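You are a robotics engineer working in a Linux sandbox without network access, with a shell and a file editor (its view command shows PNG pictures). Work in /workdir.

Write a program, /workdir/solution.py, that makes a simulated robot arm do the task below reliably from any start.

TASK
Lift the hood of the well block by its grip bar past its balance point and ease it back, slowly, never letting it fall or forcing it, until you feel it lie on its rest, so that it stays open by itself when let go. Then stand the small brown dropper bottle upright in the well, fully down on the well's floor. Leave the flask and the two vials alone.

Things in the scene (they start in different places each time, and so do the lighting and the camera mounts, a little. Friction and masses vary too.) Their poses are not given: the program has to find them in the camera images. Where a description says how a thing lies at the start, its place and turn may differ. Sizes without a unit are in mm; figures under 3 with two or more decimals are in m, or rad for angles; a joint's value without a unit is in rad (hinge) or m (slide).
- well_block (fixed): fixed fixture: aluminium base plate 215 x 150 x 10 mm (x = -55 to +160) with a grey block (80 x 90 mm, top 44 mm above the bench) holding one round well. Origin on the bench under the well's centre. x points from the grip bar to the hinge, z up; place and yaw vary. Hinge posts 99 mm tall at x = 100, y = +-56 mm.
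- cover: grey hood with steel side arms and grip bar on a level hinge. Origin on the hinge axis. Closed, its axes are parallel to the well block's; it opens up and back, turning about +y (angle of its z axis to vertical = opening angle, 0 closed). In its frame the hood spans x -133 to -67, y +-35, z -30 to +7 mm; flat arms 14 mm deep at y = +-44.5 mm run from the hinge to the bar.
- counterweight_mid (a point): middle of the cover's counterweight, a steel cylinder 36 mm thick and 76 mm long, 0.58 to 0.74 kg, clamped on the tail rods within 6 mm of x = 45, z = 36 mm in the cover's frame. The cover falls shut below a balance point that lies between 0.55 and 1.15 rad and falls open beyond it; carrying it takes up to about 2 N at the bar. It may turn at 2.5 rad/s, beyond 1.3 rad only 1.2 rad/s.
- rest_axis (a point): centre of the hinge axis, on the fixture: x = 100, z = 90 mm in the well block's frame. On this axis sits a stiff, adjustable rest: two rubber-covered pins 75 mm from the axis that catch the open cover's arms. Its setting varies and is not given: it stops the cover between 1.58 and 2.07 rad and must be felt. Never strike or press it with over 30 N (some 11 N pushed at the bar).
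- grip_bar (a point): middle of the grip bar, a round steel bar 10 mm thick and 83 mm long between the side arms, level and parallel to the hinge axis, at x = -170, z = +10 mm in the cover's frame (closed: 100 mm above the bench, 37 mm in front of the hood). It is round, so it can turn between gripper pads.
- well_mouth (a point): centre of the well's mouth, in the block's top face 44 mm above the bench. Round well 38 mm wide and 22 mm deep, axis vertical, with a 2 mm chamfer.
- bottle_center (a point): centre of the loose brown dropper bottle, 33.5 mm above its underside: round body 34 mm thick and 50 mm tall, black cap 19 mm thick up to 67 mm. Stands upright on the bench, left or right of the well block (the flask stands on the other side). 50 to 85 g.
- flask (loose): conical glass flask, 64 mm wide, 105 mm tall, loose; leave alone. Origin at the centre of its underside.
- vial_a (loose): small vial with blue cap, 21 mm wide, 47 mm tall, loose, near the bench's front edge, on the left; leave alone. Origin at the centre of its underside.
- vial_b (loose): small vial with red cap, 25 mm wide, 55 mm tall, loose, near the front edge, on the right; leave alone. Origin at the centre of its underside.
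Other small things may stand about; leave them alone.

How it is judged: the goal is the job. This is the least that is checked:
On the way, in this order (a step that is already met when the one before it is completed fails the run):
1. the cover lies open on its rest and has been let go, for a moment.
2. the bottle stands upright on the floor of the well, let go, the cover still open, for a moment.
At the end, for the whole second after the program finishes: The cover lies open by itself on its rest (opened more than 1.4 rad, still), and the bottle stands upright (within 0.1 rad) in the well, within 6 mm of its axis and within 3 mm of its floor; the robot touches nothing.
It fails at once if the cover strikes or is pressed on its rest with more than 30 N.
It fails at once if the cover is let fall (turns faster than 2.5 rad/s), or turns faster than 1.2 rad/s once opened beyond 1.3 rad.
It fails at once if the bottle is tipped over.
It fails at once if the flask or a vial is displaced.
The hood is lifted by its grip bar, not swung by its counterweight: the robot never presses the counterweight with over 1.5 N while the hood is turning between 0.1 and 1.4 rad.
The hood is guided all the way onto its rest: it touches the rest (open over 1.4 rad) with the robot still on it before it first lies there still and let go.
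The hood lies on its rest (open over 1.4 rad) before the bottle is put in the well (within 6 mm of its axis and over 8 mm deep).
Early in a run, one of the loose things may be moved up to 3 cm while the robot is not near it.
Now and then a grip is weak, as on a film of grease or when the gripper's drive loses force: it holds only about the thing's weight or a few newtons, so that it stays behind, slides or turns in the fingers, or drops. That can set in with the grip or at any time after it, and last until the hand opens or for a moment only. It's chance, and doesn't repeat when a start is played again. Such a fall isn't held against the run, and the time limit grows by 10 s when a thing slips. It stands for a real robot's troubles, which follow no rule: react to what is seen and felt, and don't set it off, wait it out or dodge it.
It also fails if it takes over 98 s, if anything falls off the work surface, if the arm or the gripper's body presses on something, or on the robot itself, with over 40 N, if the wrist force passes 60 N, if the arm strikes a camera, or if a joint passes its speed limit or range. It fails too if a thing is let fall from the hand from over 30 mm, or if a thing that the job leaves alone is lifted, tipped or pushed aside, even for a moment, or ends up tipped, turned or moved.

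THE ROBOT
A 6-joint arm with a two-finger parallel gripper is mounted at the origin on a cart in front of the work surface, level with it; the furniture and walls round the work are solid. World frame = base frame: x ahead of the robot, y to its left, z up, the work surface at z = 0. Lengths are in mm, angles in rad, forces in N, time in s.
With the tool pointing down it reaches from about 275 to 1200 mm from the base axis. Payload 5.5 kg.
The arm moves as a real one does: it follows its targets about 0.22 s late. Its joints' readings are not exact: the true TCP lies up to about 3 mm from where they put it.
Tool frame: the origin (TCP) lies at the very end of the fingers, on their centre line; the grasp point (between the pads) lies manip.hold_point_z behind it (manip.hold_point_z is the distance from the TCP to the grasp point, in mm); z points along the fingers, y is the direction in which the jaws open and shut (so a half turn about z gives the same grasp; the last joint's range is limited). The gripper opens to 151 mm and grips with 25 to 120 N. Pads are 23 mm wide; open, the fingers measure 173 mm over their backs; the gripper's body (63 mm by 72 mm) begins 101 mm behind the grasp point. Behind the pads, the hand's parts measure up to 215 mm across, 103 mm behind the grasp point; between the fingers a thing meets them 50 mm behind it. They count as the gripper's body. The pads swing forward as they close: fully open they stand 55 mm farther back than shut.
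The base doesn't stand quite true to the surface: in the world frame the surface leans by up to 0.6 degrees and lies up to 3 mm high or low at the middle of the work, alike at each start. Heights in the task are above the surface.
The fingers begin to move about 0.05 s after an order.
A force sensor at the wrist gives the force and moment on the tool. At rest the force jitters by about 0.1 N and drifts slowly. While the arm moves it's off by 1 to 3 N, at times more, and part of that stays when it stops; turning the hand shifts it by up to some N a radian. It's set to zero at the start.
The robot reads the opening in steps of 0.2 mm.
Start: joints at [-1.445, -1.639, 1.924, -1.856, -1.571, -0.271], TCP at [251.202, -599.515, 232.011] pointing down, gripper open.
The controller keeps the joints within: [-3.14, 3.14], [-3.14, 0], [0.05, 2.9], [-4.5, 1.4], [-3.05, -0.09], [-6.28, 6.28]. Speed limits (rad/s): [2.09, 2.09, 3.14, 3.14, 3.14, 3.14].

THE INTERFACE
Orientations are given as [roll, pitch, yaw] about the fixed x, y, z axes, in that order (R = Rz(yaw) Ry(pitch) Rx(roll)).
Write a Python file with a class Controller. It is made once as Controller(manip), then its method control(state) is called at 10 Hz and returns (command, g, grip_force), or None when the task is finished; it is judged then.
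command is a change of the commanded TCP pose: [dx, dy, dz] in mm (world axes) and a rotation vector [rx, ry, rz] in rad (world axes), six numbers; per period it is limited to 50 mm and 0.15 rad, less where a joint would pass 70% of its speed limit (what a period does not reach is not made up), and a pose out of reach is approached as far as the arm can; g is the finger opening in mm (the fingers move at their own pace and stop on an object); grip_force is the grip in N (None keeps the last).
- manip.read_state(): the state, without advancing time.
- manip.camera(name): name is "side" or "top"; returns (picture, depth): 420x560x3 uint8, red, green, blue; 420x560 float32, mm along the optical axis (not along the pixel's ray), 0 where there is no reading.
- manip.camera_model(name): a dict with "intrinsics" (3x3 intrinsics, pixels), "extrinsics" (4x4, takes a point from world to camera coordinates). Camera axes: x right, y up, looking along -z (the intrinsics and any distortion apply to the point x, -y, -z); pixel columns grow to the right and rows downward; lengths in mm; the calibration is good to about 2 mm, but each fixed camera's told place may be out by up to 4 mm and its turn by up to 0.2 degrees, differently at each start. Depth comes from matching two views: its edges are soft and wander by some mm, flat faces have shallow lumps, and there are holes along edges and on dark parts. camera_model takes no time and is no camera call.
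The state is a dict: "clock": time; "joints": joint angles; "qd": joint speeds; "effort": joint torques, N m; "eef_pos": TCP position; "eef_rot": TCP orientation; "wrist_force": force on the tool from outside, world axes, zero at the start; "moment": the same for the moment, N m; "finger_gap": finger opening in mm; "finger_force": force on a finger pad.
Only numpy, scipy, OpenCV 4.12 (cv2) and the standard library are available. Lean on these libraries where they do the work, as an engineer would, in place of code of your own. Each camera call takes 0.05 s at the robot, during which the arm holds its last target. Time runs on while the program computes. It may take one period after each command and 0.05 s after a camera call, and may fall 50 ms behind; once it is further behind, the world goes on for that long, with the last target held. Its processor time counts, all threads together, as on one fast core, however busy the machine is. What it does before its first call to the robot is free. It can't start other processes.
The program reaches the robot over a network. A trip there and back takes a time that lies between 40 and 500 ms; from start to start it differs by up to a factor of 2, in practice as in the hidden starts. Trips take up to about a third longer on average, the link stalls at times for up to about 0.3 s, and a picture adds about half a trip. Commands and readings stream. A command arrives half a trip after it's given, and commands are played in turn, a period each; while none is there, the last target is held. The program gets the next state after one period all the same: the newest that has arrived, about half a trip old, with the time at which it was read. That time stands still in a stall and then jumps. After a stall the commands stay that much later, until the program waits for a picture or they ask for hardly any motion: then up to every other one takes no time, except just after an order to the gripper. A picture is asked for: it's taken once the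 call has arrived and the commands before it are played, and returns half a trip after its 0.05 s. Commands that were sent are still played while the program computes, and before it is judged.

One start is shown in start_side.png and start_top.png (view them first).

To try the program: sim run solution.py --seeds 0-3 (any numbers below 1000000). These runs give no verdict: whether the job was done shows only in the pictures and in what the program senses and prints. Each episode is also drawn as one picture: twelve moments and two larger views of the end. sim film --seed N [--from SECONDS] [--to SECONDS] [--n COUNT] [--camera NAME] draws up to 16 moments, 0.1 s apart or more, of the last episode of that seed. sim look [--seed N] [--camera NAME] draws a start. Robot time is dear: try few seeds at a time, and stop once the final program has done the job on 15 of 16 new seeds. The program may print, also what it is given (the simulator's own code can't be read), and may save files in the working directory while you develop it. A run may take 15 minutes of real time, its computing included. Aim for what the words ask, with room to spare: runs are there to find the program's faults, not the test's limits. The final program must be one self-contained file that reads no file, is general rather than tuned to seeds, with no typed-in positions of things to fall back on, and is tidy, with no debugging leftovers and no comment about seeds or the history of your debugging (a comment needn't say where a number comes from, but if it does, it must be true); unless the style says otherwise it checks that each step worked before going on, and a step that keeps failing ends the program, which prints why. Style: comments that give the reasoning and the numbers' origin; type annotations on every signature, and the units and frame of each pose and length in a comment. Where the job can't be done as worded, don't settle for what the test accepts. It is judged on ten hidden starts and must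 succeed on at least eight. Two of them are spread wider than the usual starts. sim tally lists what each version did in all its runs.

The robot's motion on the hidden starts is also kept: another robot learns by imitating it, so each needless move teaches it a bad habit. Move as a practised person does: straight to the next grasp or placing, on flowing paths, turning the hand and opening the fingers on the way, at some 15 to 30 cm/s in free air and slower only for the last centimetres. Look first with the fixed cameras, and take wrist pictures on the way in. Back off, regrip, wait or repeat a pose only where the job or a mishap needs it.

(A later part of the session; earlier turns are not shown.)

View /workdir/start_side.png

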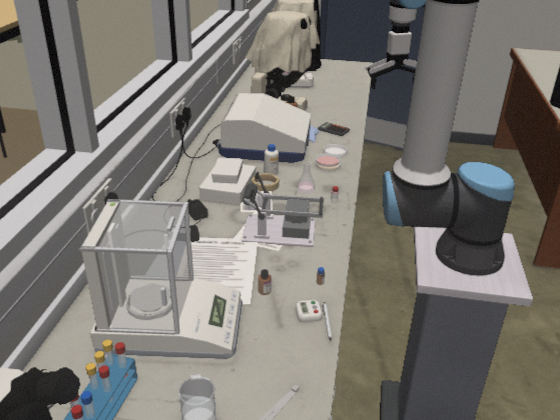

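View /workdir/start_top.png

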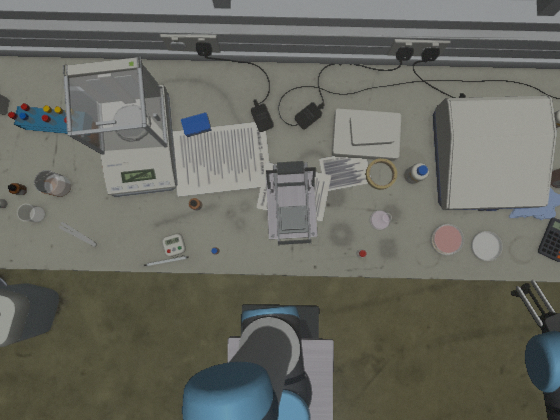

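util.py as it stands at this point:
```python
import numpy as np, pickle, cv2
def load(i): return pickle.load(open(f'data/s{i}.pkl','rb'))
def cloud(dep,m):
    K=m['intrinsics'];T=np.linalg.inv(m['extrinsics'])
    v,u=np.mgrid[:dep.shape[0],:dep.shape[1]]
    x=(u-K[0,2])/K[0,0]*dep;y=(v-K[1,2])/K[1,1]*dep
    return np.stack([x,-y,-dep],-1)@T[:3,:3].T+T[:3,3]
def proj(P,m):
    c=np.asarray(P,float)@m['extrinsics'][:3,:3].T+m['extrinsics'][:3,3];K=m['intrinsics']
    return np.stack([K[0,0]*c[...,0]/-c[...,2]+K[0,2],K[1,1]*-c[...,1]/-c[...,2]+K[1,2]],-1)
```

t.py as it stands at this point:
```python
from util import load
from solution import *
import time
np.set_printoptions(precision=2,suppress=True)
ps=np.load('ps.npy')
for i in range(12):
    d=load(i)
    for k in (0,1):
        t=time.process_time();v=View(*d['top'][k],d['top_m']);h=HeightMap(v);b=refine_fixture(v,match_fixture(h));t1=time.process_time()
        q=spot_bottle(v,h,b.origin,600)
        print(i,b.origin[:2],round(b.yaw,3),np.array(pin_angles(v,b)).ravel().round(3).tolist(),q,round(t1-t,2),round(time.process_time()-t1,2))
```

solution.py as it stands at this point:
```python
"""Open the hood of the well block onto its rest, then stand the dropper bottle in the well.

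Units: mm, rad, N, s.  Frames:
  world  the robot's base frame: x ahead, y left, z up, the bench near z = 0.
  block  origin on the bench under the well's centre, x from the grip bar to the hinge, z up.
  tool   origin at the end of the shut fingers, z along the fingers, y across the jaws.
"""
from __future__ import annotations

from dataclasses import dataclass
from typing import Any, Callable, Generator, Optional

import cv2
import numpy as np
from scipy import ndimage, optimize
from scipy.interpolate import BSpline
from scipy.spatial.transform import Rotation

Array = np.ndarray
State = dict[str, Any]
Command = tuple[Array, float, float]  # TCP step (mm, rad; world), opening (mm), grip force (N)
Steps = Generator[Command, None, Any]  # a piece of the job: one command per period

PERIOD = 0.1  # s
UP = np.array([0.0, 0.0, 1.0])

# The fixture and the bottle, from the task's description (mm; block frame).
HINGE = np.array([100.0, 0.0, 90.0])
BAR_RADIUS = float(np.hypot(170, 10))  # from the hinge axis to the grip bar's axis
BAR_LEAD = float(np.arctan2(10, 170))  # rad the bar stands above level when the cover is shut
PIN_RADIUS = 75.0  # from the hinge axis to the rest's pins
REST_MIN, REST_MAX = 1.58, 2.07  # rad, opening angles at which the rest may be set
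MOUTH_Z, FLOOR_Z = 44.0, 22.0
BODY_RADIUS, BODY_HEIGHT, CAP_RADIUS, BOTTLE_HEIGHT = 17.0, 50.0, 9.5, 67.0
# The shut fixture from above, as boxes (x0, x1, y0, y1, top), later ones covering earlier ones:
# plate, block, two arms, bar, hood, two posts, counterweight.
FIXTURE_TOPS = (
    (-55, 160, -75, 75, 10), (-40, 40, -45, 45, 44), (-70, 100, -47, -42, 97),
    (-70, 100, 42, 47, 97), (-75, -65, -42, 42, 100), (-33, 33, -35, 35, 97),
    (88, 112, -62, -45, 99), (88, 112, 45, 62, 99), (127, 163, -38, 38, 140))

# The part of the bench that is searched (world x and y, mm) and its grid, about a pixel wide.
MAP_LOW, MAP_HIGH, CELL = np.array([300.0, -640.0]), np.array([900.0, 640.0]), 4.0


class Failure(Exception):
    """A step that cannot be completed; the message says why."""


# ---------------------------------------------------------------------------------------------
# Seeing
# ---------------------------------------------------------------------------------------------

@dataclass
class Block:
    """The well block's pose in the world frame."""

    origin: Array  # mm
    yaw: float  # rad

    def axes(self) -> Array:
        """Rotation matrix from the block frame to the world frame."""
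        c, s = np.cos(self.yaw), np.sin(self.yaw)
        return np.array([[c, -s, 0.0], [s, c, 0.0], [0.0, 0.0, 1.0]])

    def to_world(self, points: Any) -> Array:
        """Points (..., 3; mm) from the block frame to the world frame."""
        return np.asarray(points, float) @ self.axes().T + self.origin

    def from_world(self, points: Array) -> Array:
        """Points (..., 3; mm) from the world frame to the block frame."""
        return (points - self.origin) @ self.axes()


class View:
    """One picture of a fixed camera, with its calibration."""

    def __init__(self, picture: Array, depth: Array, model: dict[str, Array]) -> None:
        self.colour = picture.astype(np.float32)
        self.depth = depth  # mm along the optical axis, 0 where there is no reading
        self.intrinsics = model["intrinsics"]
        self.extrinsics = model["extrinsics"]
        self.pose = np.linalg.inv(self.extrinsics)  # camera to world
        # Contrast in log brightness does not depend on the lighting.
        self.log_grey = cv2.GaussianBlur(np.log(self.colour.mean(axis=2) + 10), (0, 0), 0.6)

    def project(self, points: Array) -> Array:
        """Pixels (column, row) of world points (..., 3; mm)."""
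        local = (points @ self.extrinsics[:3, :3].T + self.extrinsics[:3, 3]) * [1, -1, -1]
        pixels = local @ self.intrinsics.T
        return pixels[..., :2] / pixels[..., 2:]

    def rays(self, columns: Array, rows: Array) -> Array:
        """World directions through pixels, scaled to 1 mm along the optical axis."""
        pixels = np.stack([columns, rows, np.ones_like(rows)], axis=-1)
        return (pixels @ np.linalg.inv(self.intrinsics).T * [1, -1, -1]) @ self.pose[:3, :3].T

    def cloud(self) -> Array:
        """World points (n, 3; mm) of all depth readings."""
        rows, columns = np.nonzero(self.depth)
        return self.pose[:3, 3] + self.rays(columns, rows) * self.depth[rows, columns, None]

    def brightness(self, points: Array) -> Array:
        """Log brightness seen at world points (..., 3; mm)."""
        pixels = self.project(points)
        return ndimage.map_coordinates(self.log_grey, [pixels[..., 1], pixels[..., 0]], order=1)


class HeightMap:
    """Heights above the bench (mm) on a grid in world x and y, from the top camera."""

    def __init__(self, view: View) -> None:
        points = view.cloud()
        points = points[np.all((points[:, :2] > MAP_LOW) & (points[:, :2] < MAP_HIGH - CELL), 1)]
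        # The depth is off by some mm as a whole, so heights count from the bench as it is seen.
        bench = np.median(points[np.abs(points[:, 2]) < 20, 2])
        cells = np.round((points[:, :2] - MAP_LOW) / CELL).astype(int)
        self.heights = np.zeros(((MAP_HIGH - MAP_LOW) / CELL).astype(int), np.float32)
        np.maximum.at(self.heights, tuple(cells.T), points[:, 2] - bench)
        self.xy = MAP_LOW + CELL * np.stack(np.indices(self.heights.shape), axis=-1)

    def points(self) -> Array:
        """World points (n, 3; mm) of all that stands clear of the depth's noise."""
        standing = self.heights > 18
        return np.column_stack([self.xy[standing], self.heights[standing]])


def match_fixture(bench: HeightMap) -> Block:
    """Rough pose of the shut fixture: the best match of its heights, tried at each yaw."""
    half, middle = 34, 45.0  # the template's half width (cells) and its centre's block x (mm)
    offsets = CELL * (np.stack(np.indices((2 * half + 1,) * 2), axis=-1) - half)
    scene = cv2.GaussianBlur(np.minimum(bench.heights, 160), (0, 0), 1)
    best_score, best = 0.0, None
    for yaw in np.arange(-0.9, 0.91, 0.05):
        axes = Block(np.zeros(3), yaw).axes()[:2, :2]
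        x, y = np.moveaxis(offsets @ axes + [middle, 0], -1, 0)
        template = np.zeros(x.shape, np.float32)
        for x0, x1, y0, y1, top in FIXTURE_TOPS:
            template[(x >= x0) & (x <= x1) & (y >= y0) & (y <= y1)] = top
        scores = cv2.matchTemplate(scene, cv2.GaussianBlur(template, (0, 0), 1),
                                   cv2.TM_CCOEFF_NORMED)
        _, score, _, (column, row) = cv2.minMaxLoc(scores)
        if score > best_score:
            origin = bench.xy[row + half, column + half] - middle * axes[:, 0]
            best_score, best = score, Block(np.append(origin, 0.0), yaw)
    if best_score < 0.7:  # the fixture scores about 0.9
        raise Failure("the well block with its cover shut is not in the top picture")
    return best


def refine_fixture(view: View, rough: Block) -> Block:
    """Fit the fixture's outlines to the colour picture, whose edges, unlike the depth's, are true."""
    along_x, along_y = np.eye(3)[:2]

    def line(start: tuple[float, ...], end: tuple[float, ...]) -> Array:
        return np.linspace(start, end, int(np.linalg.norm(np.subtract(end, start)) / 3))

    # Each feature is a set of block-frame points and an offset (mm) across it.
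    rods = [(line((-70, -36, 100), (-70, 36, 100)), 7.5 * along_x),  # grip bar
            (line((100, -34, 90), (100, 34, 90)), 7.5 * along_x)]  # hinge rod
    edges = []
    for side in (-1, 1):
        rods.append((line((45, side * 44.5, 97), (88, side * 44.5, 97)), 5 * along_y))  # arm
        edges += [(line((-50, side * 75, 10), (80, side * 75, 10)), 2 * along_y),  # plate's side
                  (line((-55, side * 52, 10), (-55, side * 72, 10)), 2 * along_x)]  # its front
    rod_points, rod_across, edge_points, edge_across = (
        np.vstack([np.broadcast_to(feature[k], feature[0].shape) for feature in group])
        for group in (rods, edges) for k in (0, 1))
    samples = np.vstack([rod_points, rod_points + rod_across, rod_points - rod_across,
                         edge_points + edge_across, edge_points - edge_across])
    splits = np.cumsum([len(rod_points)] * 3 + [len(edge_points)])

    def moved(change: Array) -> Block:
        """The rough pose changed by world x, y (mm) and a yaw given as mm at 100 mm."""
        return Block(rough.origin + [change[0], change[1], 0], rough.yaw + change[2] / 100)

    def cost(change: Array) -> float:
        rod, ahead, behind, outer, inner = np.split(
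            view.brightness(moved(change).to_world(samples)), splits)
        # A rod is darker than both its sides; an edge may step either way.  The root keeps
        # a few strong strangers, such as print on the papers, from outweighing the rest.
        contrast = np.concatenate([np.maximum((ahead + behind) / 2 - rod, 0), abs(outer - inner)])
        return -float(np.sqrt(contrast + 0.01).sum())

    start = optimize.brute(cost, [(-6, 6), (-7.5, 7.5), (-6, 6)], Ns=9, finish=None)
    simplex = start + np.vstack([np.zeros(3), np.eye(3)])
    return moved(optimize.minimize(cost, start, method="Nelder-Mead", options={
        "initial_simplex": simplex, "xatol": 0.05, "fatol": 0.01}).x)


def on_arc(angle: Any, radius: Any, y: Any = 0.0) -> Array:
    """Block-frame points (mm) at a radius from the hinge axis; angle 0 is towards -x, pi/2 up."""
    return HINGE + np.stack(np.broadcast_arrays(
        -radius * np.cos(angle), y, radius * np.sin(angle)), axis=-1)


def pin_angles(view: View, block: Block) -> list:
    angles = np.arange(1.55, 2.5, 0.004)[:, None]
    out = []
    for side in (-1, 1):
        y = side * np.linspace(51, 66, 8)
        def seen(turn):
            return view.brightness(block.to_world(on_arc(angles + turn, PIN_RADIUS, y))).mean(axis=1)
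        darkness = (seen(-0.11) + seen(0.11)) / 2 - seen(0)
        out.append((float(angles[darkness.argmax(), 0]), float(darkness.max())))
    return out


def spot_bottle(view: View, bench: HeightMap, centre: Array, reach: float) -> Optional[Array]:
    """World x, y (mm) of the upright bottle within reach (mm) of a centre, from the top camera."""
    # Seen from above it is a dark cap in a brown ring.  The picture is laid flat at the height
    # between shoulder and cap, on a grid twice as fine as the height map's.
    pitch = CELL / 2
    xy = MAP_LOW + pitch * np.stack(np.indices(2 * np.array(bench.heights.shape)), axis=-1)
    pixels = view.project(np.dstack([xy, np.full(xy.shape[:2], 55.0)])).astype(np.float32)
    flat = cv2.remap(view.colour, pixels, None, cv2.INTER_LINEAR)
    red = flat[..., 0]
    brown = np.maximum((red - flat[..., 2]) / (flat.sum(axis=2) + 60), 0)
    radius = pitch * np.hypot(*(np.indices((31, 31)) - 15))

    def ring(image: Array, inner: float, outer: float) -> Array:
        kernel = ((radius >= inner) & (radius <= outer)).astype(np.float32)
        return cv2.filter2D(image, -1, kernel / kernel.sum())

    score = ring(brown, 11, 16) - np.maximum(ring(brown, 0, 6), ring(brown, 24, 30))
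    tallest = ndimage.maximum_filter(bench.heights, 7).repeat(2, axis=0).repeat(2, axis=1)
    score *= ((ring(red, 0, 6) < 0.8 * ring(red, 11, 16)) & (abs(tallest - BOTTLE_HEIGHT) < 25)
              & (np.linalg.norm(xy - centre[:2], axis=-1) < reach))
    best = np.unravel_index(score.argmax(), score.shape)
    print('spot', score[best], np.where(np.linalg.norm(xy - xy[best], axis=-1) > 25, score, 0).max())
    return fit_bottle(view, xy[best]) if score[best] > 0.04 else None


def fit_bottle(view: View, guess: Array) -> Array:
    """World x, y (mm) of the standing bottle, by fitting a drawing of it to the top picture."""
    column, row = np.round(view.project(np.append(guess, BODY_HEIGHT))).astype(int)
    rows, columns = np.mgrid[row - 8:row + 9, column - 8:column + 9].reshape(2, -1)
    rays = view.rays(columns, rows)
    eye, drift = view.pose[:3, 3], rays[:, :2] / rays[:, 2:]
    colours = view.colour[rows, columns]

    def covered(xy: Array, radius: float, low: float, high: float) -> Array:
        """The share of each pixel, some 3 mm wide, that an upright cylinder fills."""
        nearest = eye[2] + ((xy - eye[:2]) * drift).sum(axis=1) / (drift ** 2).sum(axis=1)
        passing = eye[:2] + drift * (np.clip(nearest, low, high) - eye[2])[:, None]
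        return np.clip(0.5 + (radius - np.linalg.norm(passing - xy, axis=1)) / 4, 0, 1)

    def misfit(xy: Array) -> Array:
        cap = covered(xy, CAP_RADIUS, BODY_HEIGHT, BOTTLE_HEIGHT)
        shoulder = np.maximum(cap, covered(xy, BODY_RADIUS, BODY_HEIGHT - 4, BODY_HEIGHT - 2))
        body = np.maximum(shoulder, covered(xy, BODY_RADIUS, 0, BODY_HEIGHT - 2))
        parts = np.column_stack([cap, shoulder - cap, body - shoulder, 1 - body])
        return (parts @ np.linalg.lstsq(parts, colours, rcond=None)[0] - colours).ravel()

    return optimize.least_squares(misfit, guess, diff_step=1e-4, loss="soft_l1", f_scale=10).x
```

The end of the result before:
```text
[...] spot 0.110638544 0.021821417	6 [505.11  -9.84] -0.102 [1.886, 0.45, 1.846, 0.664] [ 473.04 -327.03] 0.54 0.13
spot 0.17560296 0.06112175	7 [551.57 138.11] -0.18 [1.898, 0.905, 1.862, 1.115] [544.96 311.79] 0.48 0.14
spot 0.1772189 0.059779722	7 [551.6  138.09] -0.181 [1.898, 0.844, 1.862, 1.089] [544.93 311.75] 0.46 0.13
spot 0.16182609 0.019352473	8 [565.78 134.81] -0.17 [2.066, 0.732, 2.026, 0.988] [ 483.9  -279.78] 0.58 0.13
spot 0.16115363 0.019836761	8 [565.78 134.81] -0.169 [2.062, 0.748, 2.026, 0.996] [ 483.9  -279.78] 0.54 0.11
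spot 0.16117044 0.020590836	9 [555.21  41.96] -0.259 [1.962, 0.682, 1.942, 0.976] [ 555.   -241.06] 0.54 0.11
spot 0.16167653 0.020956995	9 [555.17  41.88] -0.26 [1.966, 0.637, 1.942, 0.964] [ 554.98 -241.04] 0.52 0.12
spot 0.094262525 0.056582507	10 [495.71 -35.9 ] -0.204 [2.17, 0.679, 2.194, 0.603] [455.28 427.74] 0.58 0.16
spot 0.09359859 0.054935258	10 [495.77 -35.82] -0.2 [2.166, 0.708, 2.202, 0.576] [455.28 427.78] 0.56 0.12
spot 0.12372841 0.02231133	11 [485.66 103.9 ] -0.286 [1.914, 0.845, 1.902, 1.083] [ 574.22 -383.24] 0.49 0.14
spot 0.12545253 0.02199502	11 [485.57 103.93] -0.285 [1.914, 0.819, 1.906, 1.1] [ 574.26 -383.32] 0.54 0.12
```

```bash
cd /workdir; cat > v.py <<'E'
from util import load
from solution import *
import sys
o=[]
for i in map(int,sys.argv[1:]):
    d=load(i);v=View(*d['top'][0],d['top_m']);h=HeightMap(v);b=refine_fixture(v,match_fixture(h))
    c=v.project(b.to_world([45,0,60])).round().astype(int);S=8
    im=cv2.resize(d['top'][0][0][c[1]-52:c[1]+52,c[0]-36:c[0]+36,::-1],None,fx=S,fy=S,interpolation=cv2.INTER_NEAREST)
    im=np.clip(im*1.4,0,255).astype('u1')
    L=[((-70,-47,100),(-70,47,100)),((100,-42,90),(100,42,90)),((-55,-75,10),(-55,75,10)),((33,-35,97),(33,35,97))]
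    for s in(-1,1):L+=[((-70,s*44.5,97),(100,s*44.5,97)),((-55,s*75,10),(160,s*75,10))]
    for l in L:
        p=((v.project(b.to_world(l))-c+[36.5,52.5])*S).round().astype(int);cv2.line(im,tuple(p[0]),tuple(p[1]),(0,0,255))
    o.append(im)
cv2.imwrite('pics/d.png',np.vstack([np.hstack(o[:3]),np.hstack(o[3:])]))
E
python3 v.py 1 2 3 4 5 6
```

View /workdir/pics/d.png

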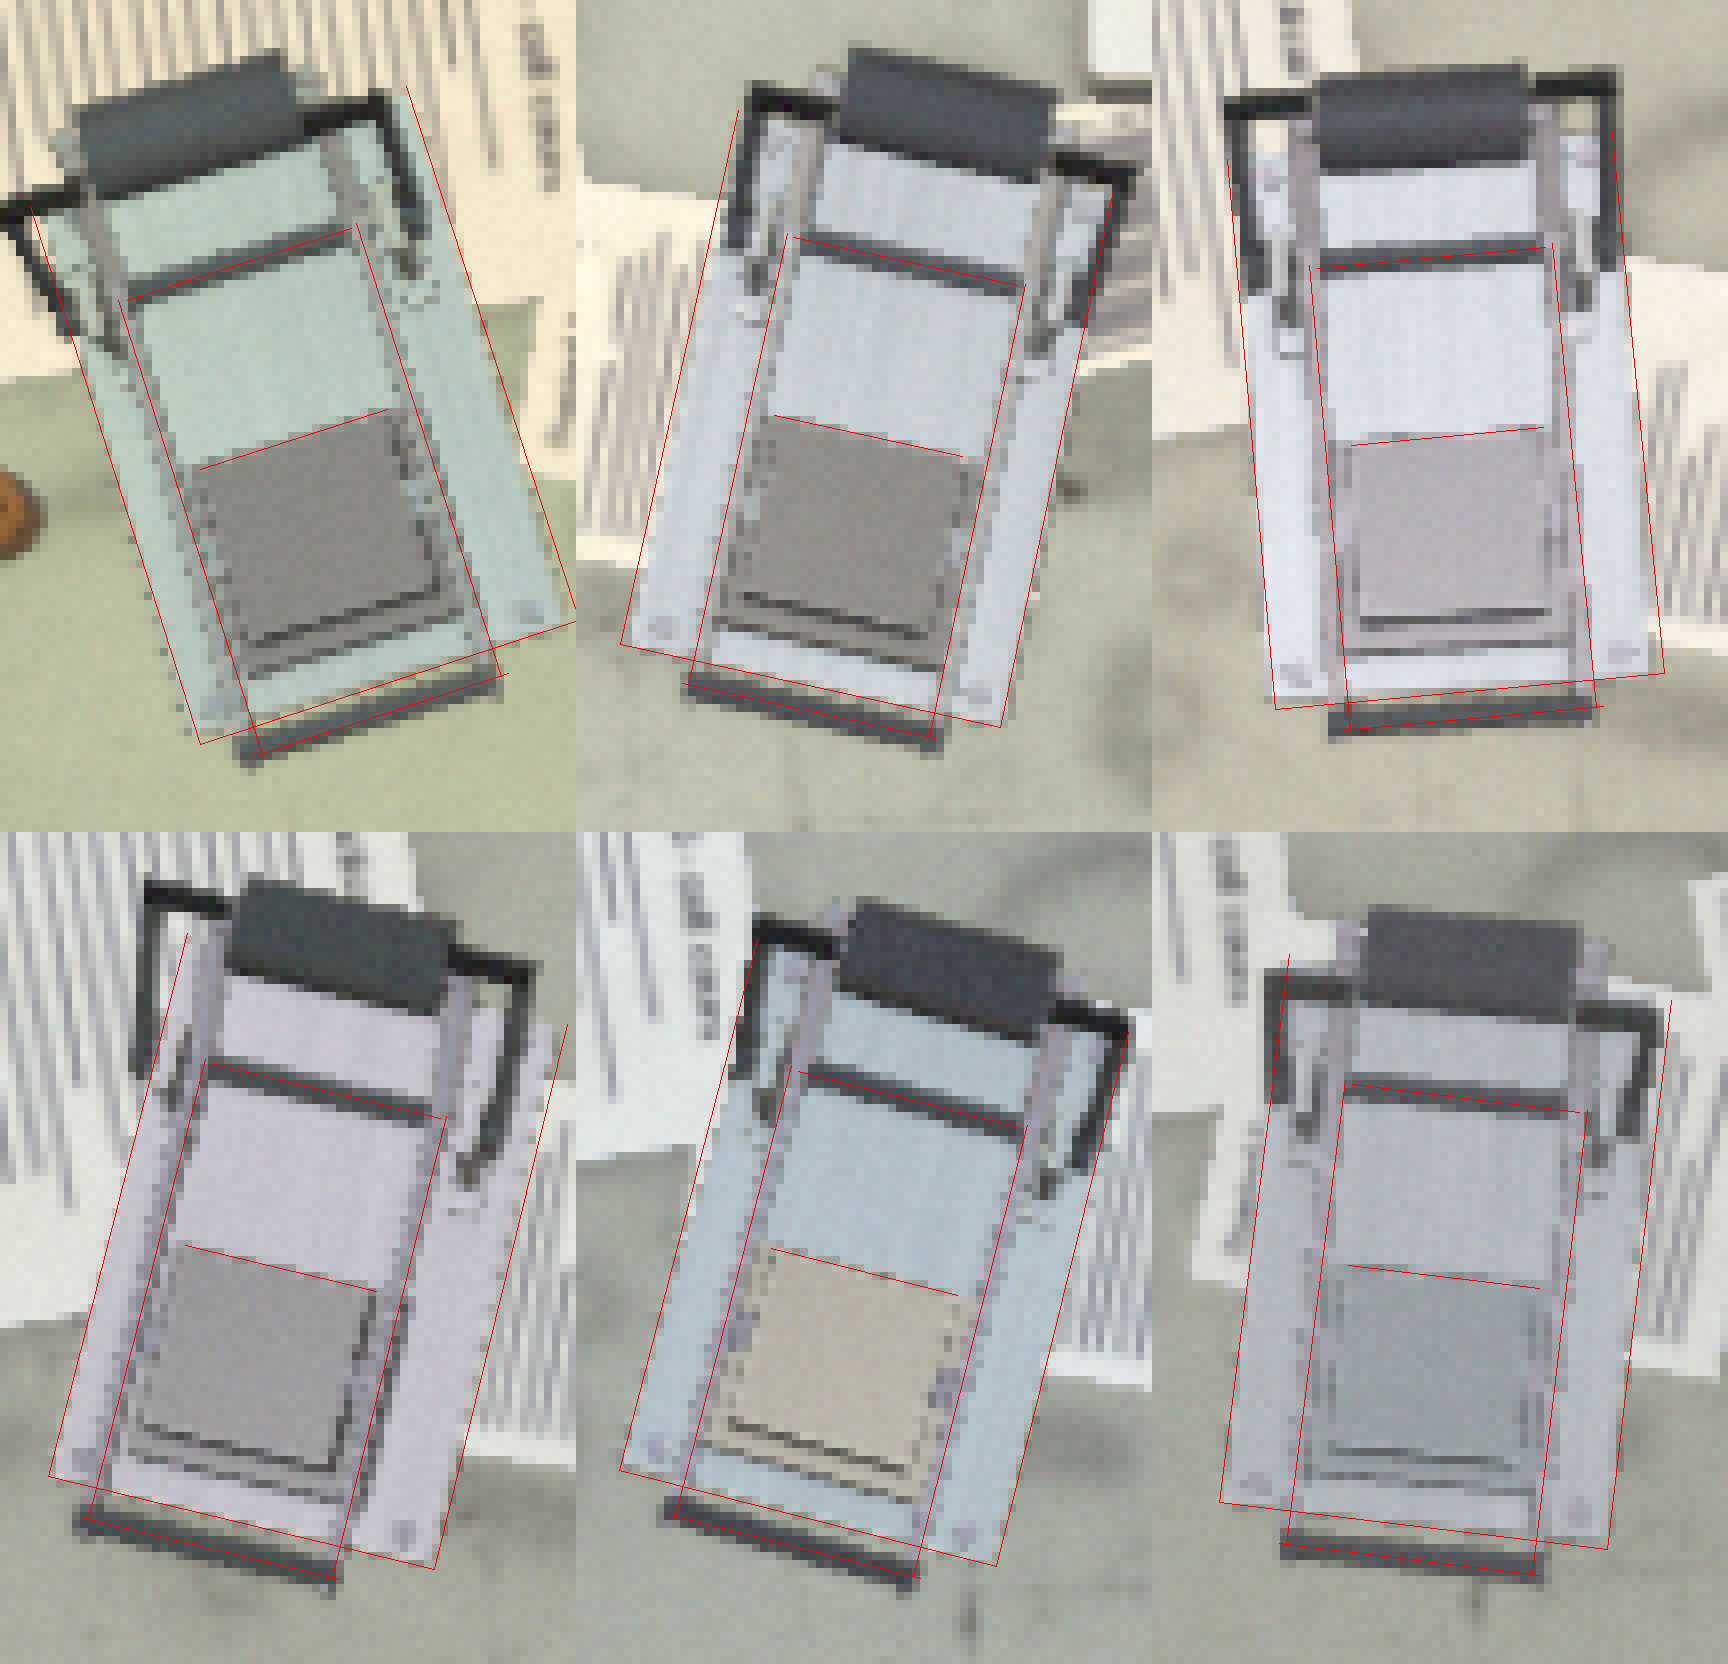

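```bash
cd /workdir; python3 - <<'E'
s=open('solution.py').read()
a=s.index('def refine_fixture');b=s.index('def spot_bottle')
new='''def on_arc(angle: Any, radius: Any, y: Any = 0.0) -> Array:
    """Block-frame points (mm) at a radius from the hinge axis; angle 0 is towards -x, pi/2 up."""
    return HINGE + np.stack(np.broadcast_arrays(
        -radius * np.cos(angle), y, radius * np.sin(angle)), axis=-1)


def steel_outlines() -> tuple[Array, Array]:
    """Pairs of block-frame points (mm) just inside and just outside the shut cover's dark parts."""
    inside, outside = [], []
    for side in (-1, 1):
        for start, end, across in (
                ((-70 + side * 5, -38, 100), (-70 + side * 5, 38, 100), (side, 0, 0)),  # bar
                ((100 + side * 4.5, -34, 90), (100 + side * 4.5, 34, 90), (side, 0, 0)),  # hinge rod
                ((-73, side * 47, 100), (-67, side * 47, 100), (0, side, 0)),  # bar's end
                ((135, side * 38, 130), (155, side * 38, 130), (0, side, 0))):  # weight's end
            edge = np.linspace(start, end, 12)
            inside.append(edge - 2.5 * np.array(across))
            outside.append(edge + 2.5 * np.array(across))
    return np.vstack(inside), np.vstack(outside)


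def rest_outlines(angle: float) -> tuple[Array, Array]:
    """The same for the rest's black pins and their levers, with the pins at an angle (rad)."""
    inside, outside = [], []
    for side in (-1, 1):
        pin, lever = side * np.linspace(48, 60, 8), np.linspace(15, 62, 12)
        for edge in (-1, 1):
            inside += [on_arc(angle + edge * 0.03, PIN_RADIUS, pin),
                       on_arc(angle, lever, side * 65 + edge * 0.5)]
            outside += [on_arc(angle + edge * 0.11, PIN_RADIUS, pin),
                        on_arc(angle, lever, side * 65 + edge * 6.5)]
    return np.vstack(inside), np.vstack(outside)


def refine_fixture(view: View, rough: Block) -> tuple[Block, float, float]:
    """Fit the fixture's dark parts to the colour picture, whose edges, unlike the depth's, are true.

    Returns the pose, the angle of the rest's pins (rad, as in on_arc) and the rest's contrast.
    """
    steel = steel_outlines()

    def moved(change: Array) -> Block:
        """The rough pose changed by world x, y (mm) and a yaw given as mm at 100 mm."""
        return Block(rough.origin + [change[0], change[1], 0], rough.yaw + change[2] / 100)

    def contrast(change: Array, outlines: tuple[Array, Array]) -> float:
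        inside, outside = view.brightness(moved(change).to_world(outlines))
        return float(np.mean(outside - inside))

    def maximise(score: Callable[[Array], float], start: Array) -> Array:
        simplex = start + 2 * np.vstack([np.zeros(len(start)), np.eye(len(start))])
        return optimize.minimize(lambda change: -score(change), start, method="Nelder-Mead",
                                 options={"initial_simplex": simplex, "xatol": 0.05}).x

    starts = [np.array([x, y, 0.0]) for x in (-4, 0, 4) for y in (-4, 0, 4)]
    change = maximise(lambda c: contrast(c, steel), max(starts, key=lambda c: contrast(c, steel)))
    angle = max(np.arange(1.6, 2.45, 0.02), key=lambda a: contrast(change, rest_outlines(a)))
    c0 = change
    change = maximise(lambda c: contrast(c, steel) + contrast(c, rest_outlines(c[3] / 100)),
                      np.append(change, 100 * angle))
    angle = change[3] / 100
    print('fit', c0, change[:3] - c0, round(contrast(change, steel), 2), end=' ')
    return moved(change), angle, contrast(change, rest_outlines(angle))


'''
open('solution.py','w').write(s[:a]+new+s[b:])
E
sed -i 's/b=refine_fixture(v,match_fixture(h))/b,an,co=refine_fixture(v,match_fixture(h))/; s/np.array(pin_angles(v,b)).ravel().round(3).tolist()/round(an,3),round(co,2)/' t.py v.py; python3 t.py | paste - -; python3 v.py 1 2 3 4 5 6 >/dev/null
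```

View /workdir/pics/d.png

```text
fit [-1.21 -0.64  0.94] [-0.16 -0.36 -0.05] 0.46 spot 0.1156103 0.057534836	0 [511.65  40.31] -0.291 1.867 0.89 [501.26 430.68] 0.57 0.1
fit [-1.18 -0.57  0.87] [-0.13 -0.37 -0.02] 0.47 spot 0.118406214 0.059166864	0 [511.69  40.36] -0.292 1.867 0.9 [501.24 430.62] 0.54 0.11
fit [-0.86 -0.65  1.98] [ 0.08 -0.06  0.11] 0.37 spot 0.15262501 0.020219825	1 [515.61 156.15] 0.271 1.933 0.83 [528.68 285.59] 0.53 0.13
fit [-0.8  -4.73  1.93] [0.06 0.01 0.16] 0.37 spot 0.15345931 0.020579848	1 [515.65 156.15] 0.271 1.933 0.84 [528.71 285.67] 0.54 0.12
fit [-0.73  1.49  0.31] [ 0.18 -0.01 -0.07] 0.38 spot 0.15073381 0.020254746	2 [543.85 -47.39] -0.248 2.03 0.7 [411.42 229.02] 0.5 0.11
fit [-0.72  1.41  0.28] [ 0.16  0.01 -0.  ] 0.38 spot 0.14881775 0.021147307	2 [543.84 -47.44] -0.247 2.03 0.68 [411.42 229.04] 0.51 0.12
fit [2.69 2.21 0.23] [0.36 0.17 0.04] 0.38 spot 0.1352609 0.06856097	3 [558.11  20.13] 0.053 2.223 0.65 [615.19 275.04] 0.56 0.12
fit [ 2.65 -1.8   0.13] [0.38 0.3  0.03] 0.37 spot 0.13608077 0.06776136	3 [558.09  20.25] 0.052 2.224 0.66 [615.2  275.03] 0.51 0.12
fit [-0.84  0.99 -0.81] [0.25 0.17 0.43] 0.38 spot 0.18779702 0.021824652	4 [563.81 120.29] -0.254 2.208 0.69 [511.87 253.87] 0.65 0.12
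fit [-0.89  0.95 -0.72] [0.23 0.13 0.39] 0.39 spot 0.18407644 0.02118711	4 [563.74 120.22] -0.253 2.208 0.7 [511.88 253.91] 0.59 0.14
fit [ 0.74 -1.93  0.94] [0.11 0.16 0.05] 0.41 spot 0.16329998 0.013568476	5 [517.86  19.53] -0.29 2.027 0.79 [605.54 281.61] 0.47 0.09
fit [0.78 2.18 0.97] [ 0.09  0.02 -0.07] 0.41 spot 0.17007801 0.014760986	5 [517.88  19.5 ] -0.291 2.024 0.79 [605.55 281.6 ] 0.52 0.14
fit [ 2.16  0.49 -2.24] [0.03 0.54 0.19] 0.37 spot 0.11045853 0.023797467	6 [505.24  -8.71] -0.071 1.866 0.62 [ 473.05 -327.03] 0.52 0.12
fit [ 2.21  0.93 -2.42] [0.01 0.28 0.22] 0.38 spot 0.110638544 0.021821417	6 [505.28  -8.54] -0.072 1.866 0.62 [ 473.04 -327.03] 0.47 0.12
fit [-4.05 -1.93  3.8 ] [-0.05  0.04  0.2 ] 0.46 spot 0.17560296 0.06112175	7 [551.79 139.06] -0.16 1.877 0.88 [544.96 311.79] 0.51 0.12
fit [-3.59  0.2  -1.14] [-0.09 -0.01  0.27] 0.45 spot 0.1772189 0.059779722	7 [551.83 138.91] -0.159 1.877 0.87 [544.93 311.75] 0.49 0.13
fit [ 2.45  1.73 -0.73] [0.08 0.22 0.39] 0.45 spot 0.16182609 0.019352473	8 [566.03 136.67] -0.153 2.04 0.83 [ 483.9  -279.78] 0.52 0.12
fit [ 2.46  1.74 -0.69] [0.07 0.17 0.37] 0.45 spot 0.16115363 0.019836761	8 [566.03 136.63] -0.153 2.04 0.82 [ 483.9  -279.78] 0.48 0.11
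fit [-1.13 -0.24  0.2 ] [0.09 0.06 0.26] 0.42 spot 0.16117044 0.020590836	9 [555.36  42.95] -0.245 1.953 0.83 [ 555.   -241.06] 0.51 0.11
fit [-1.1  -0.25  0.3 ] [0.09 0.03 0.2 ] 0.42 spot 0.16167653 0.020956995	9 [555.38  42.91] -0.245 1.954 0.83 [ 554.98 -241.04] 0.48 0.11
fit [-0.15  3.95 -0.77] [ 0.09 -0.27 -0.48] 0.31 spot 0.094262525 0.056582507	10 [495.84 -35.38] -0.212 2.18 0.58 [455.28 427.74] 0.46 0.12
fit [-0.13  3.96 -0.76] [ 0.14 -0.24 -0.51] 0.31 spot 0.09359859 0.054935258	10 [495.9  -35.35] -0.213 2.18 0.58 [455.28 427.78] 0.53 0.12
fit [-2.1  -2.94  1.75] [0.06 0.12 0.2 ] 0.46 spot 0.12372841 0.02231133	11 [486.97 106.49] -0.28 1.903 0.9 [ 574.22 -383.24] 0.52 0.13
fit [-2.1  -2.85  1.74] [ 0.06 -0.    0.24] 0.46 spot 0.12545253 0.02199502	11 [486.98 106.44] -0.28 1.903 0.9 [ 574.26 -383.32] 0.52 0.13
```

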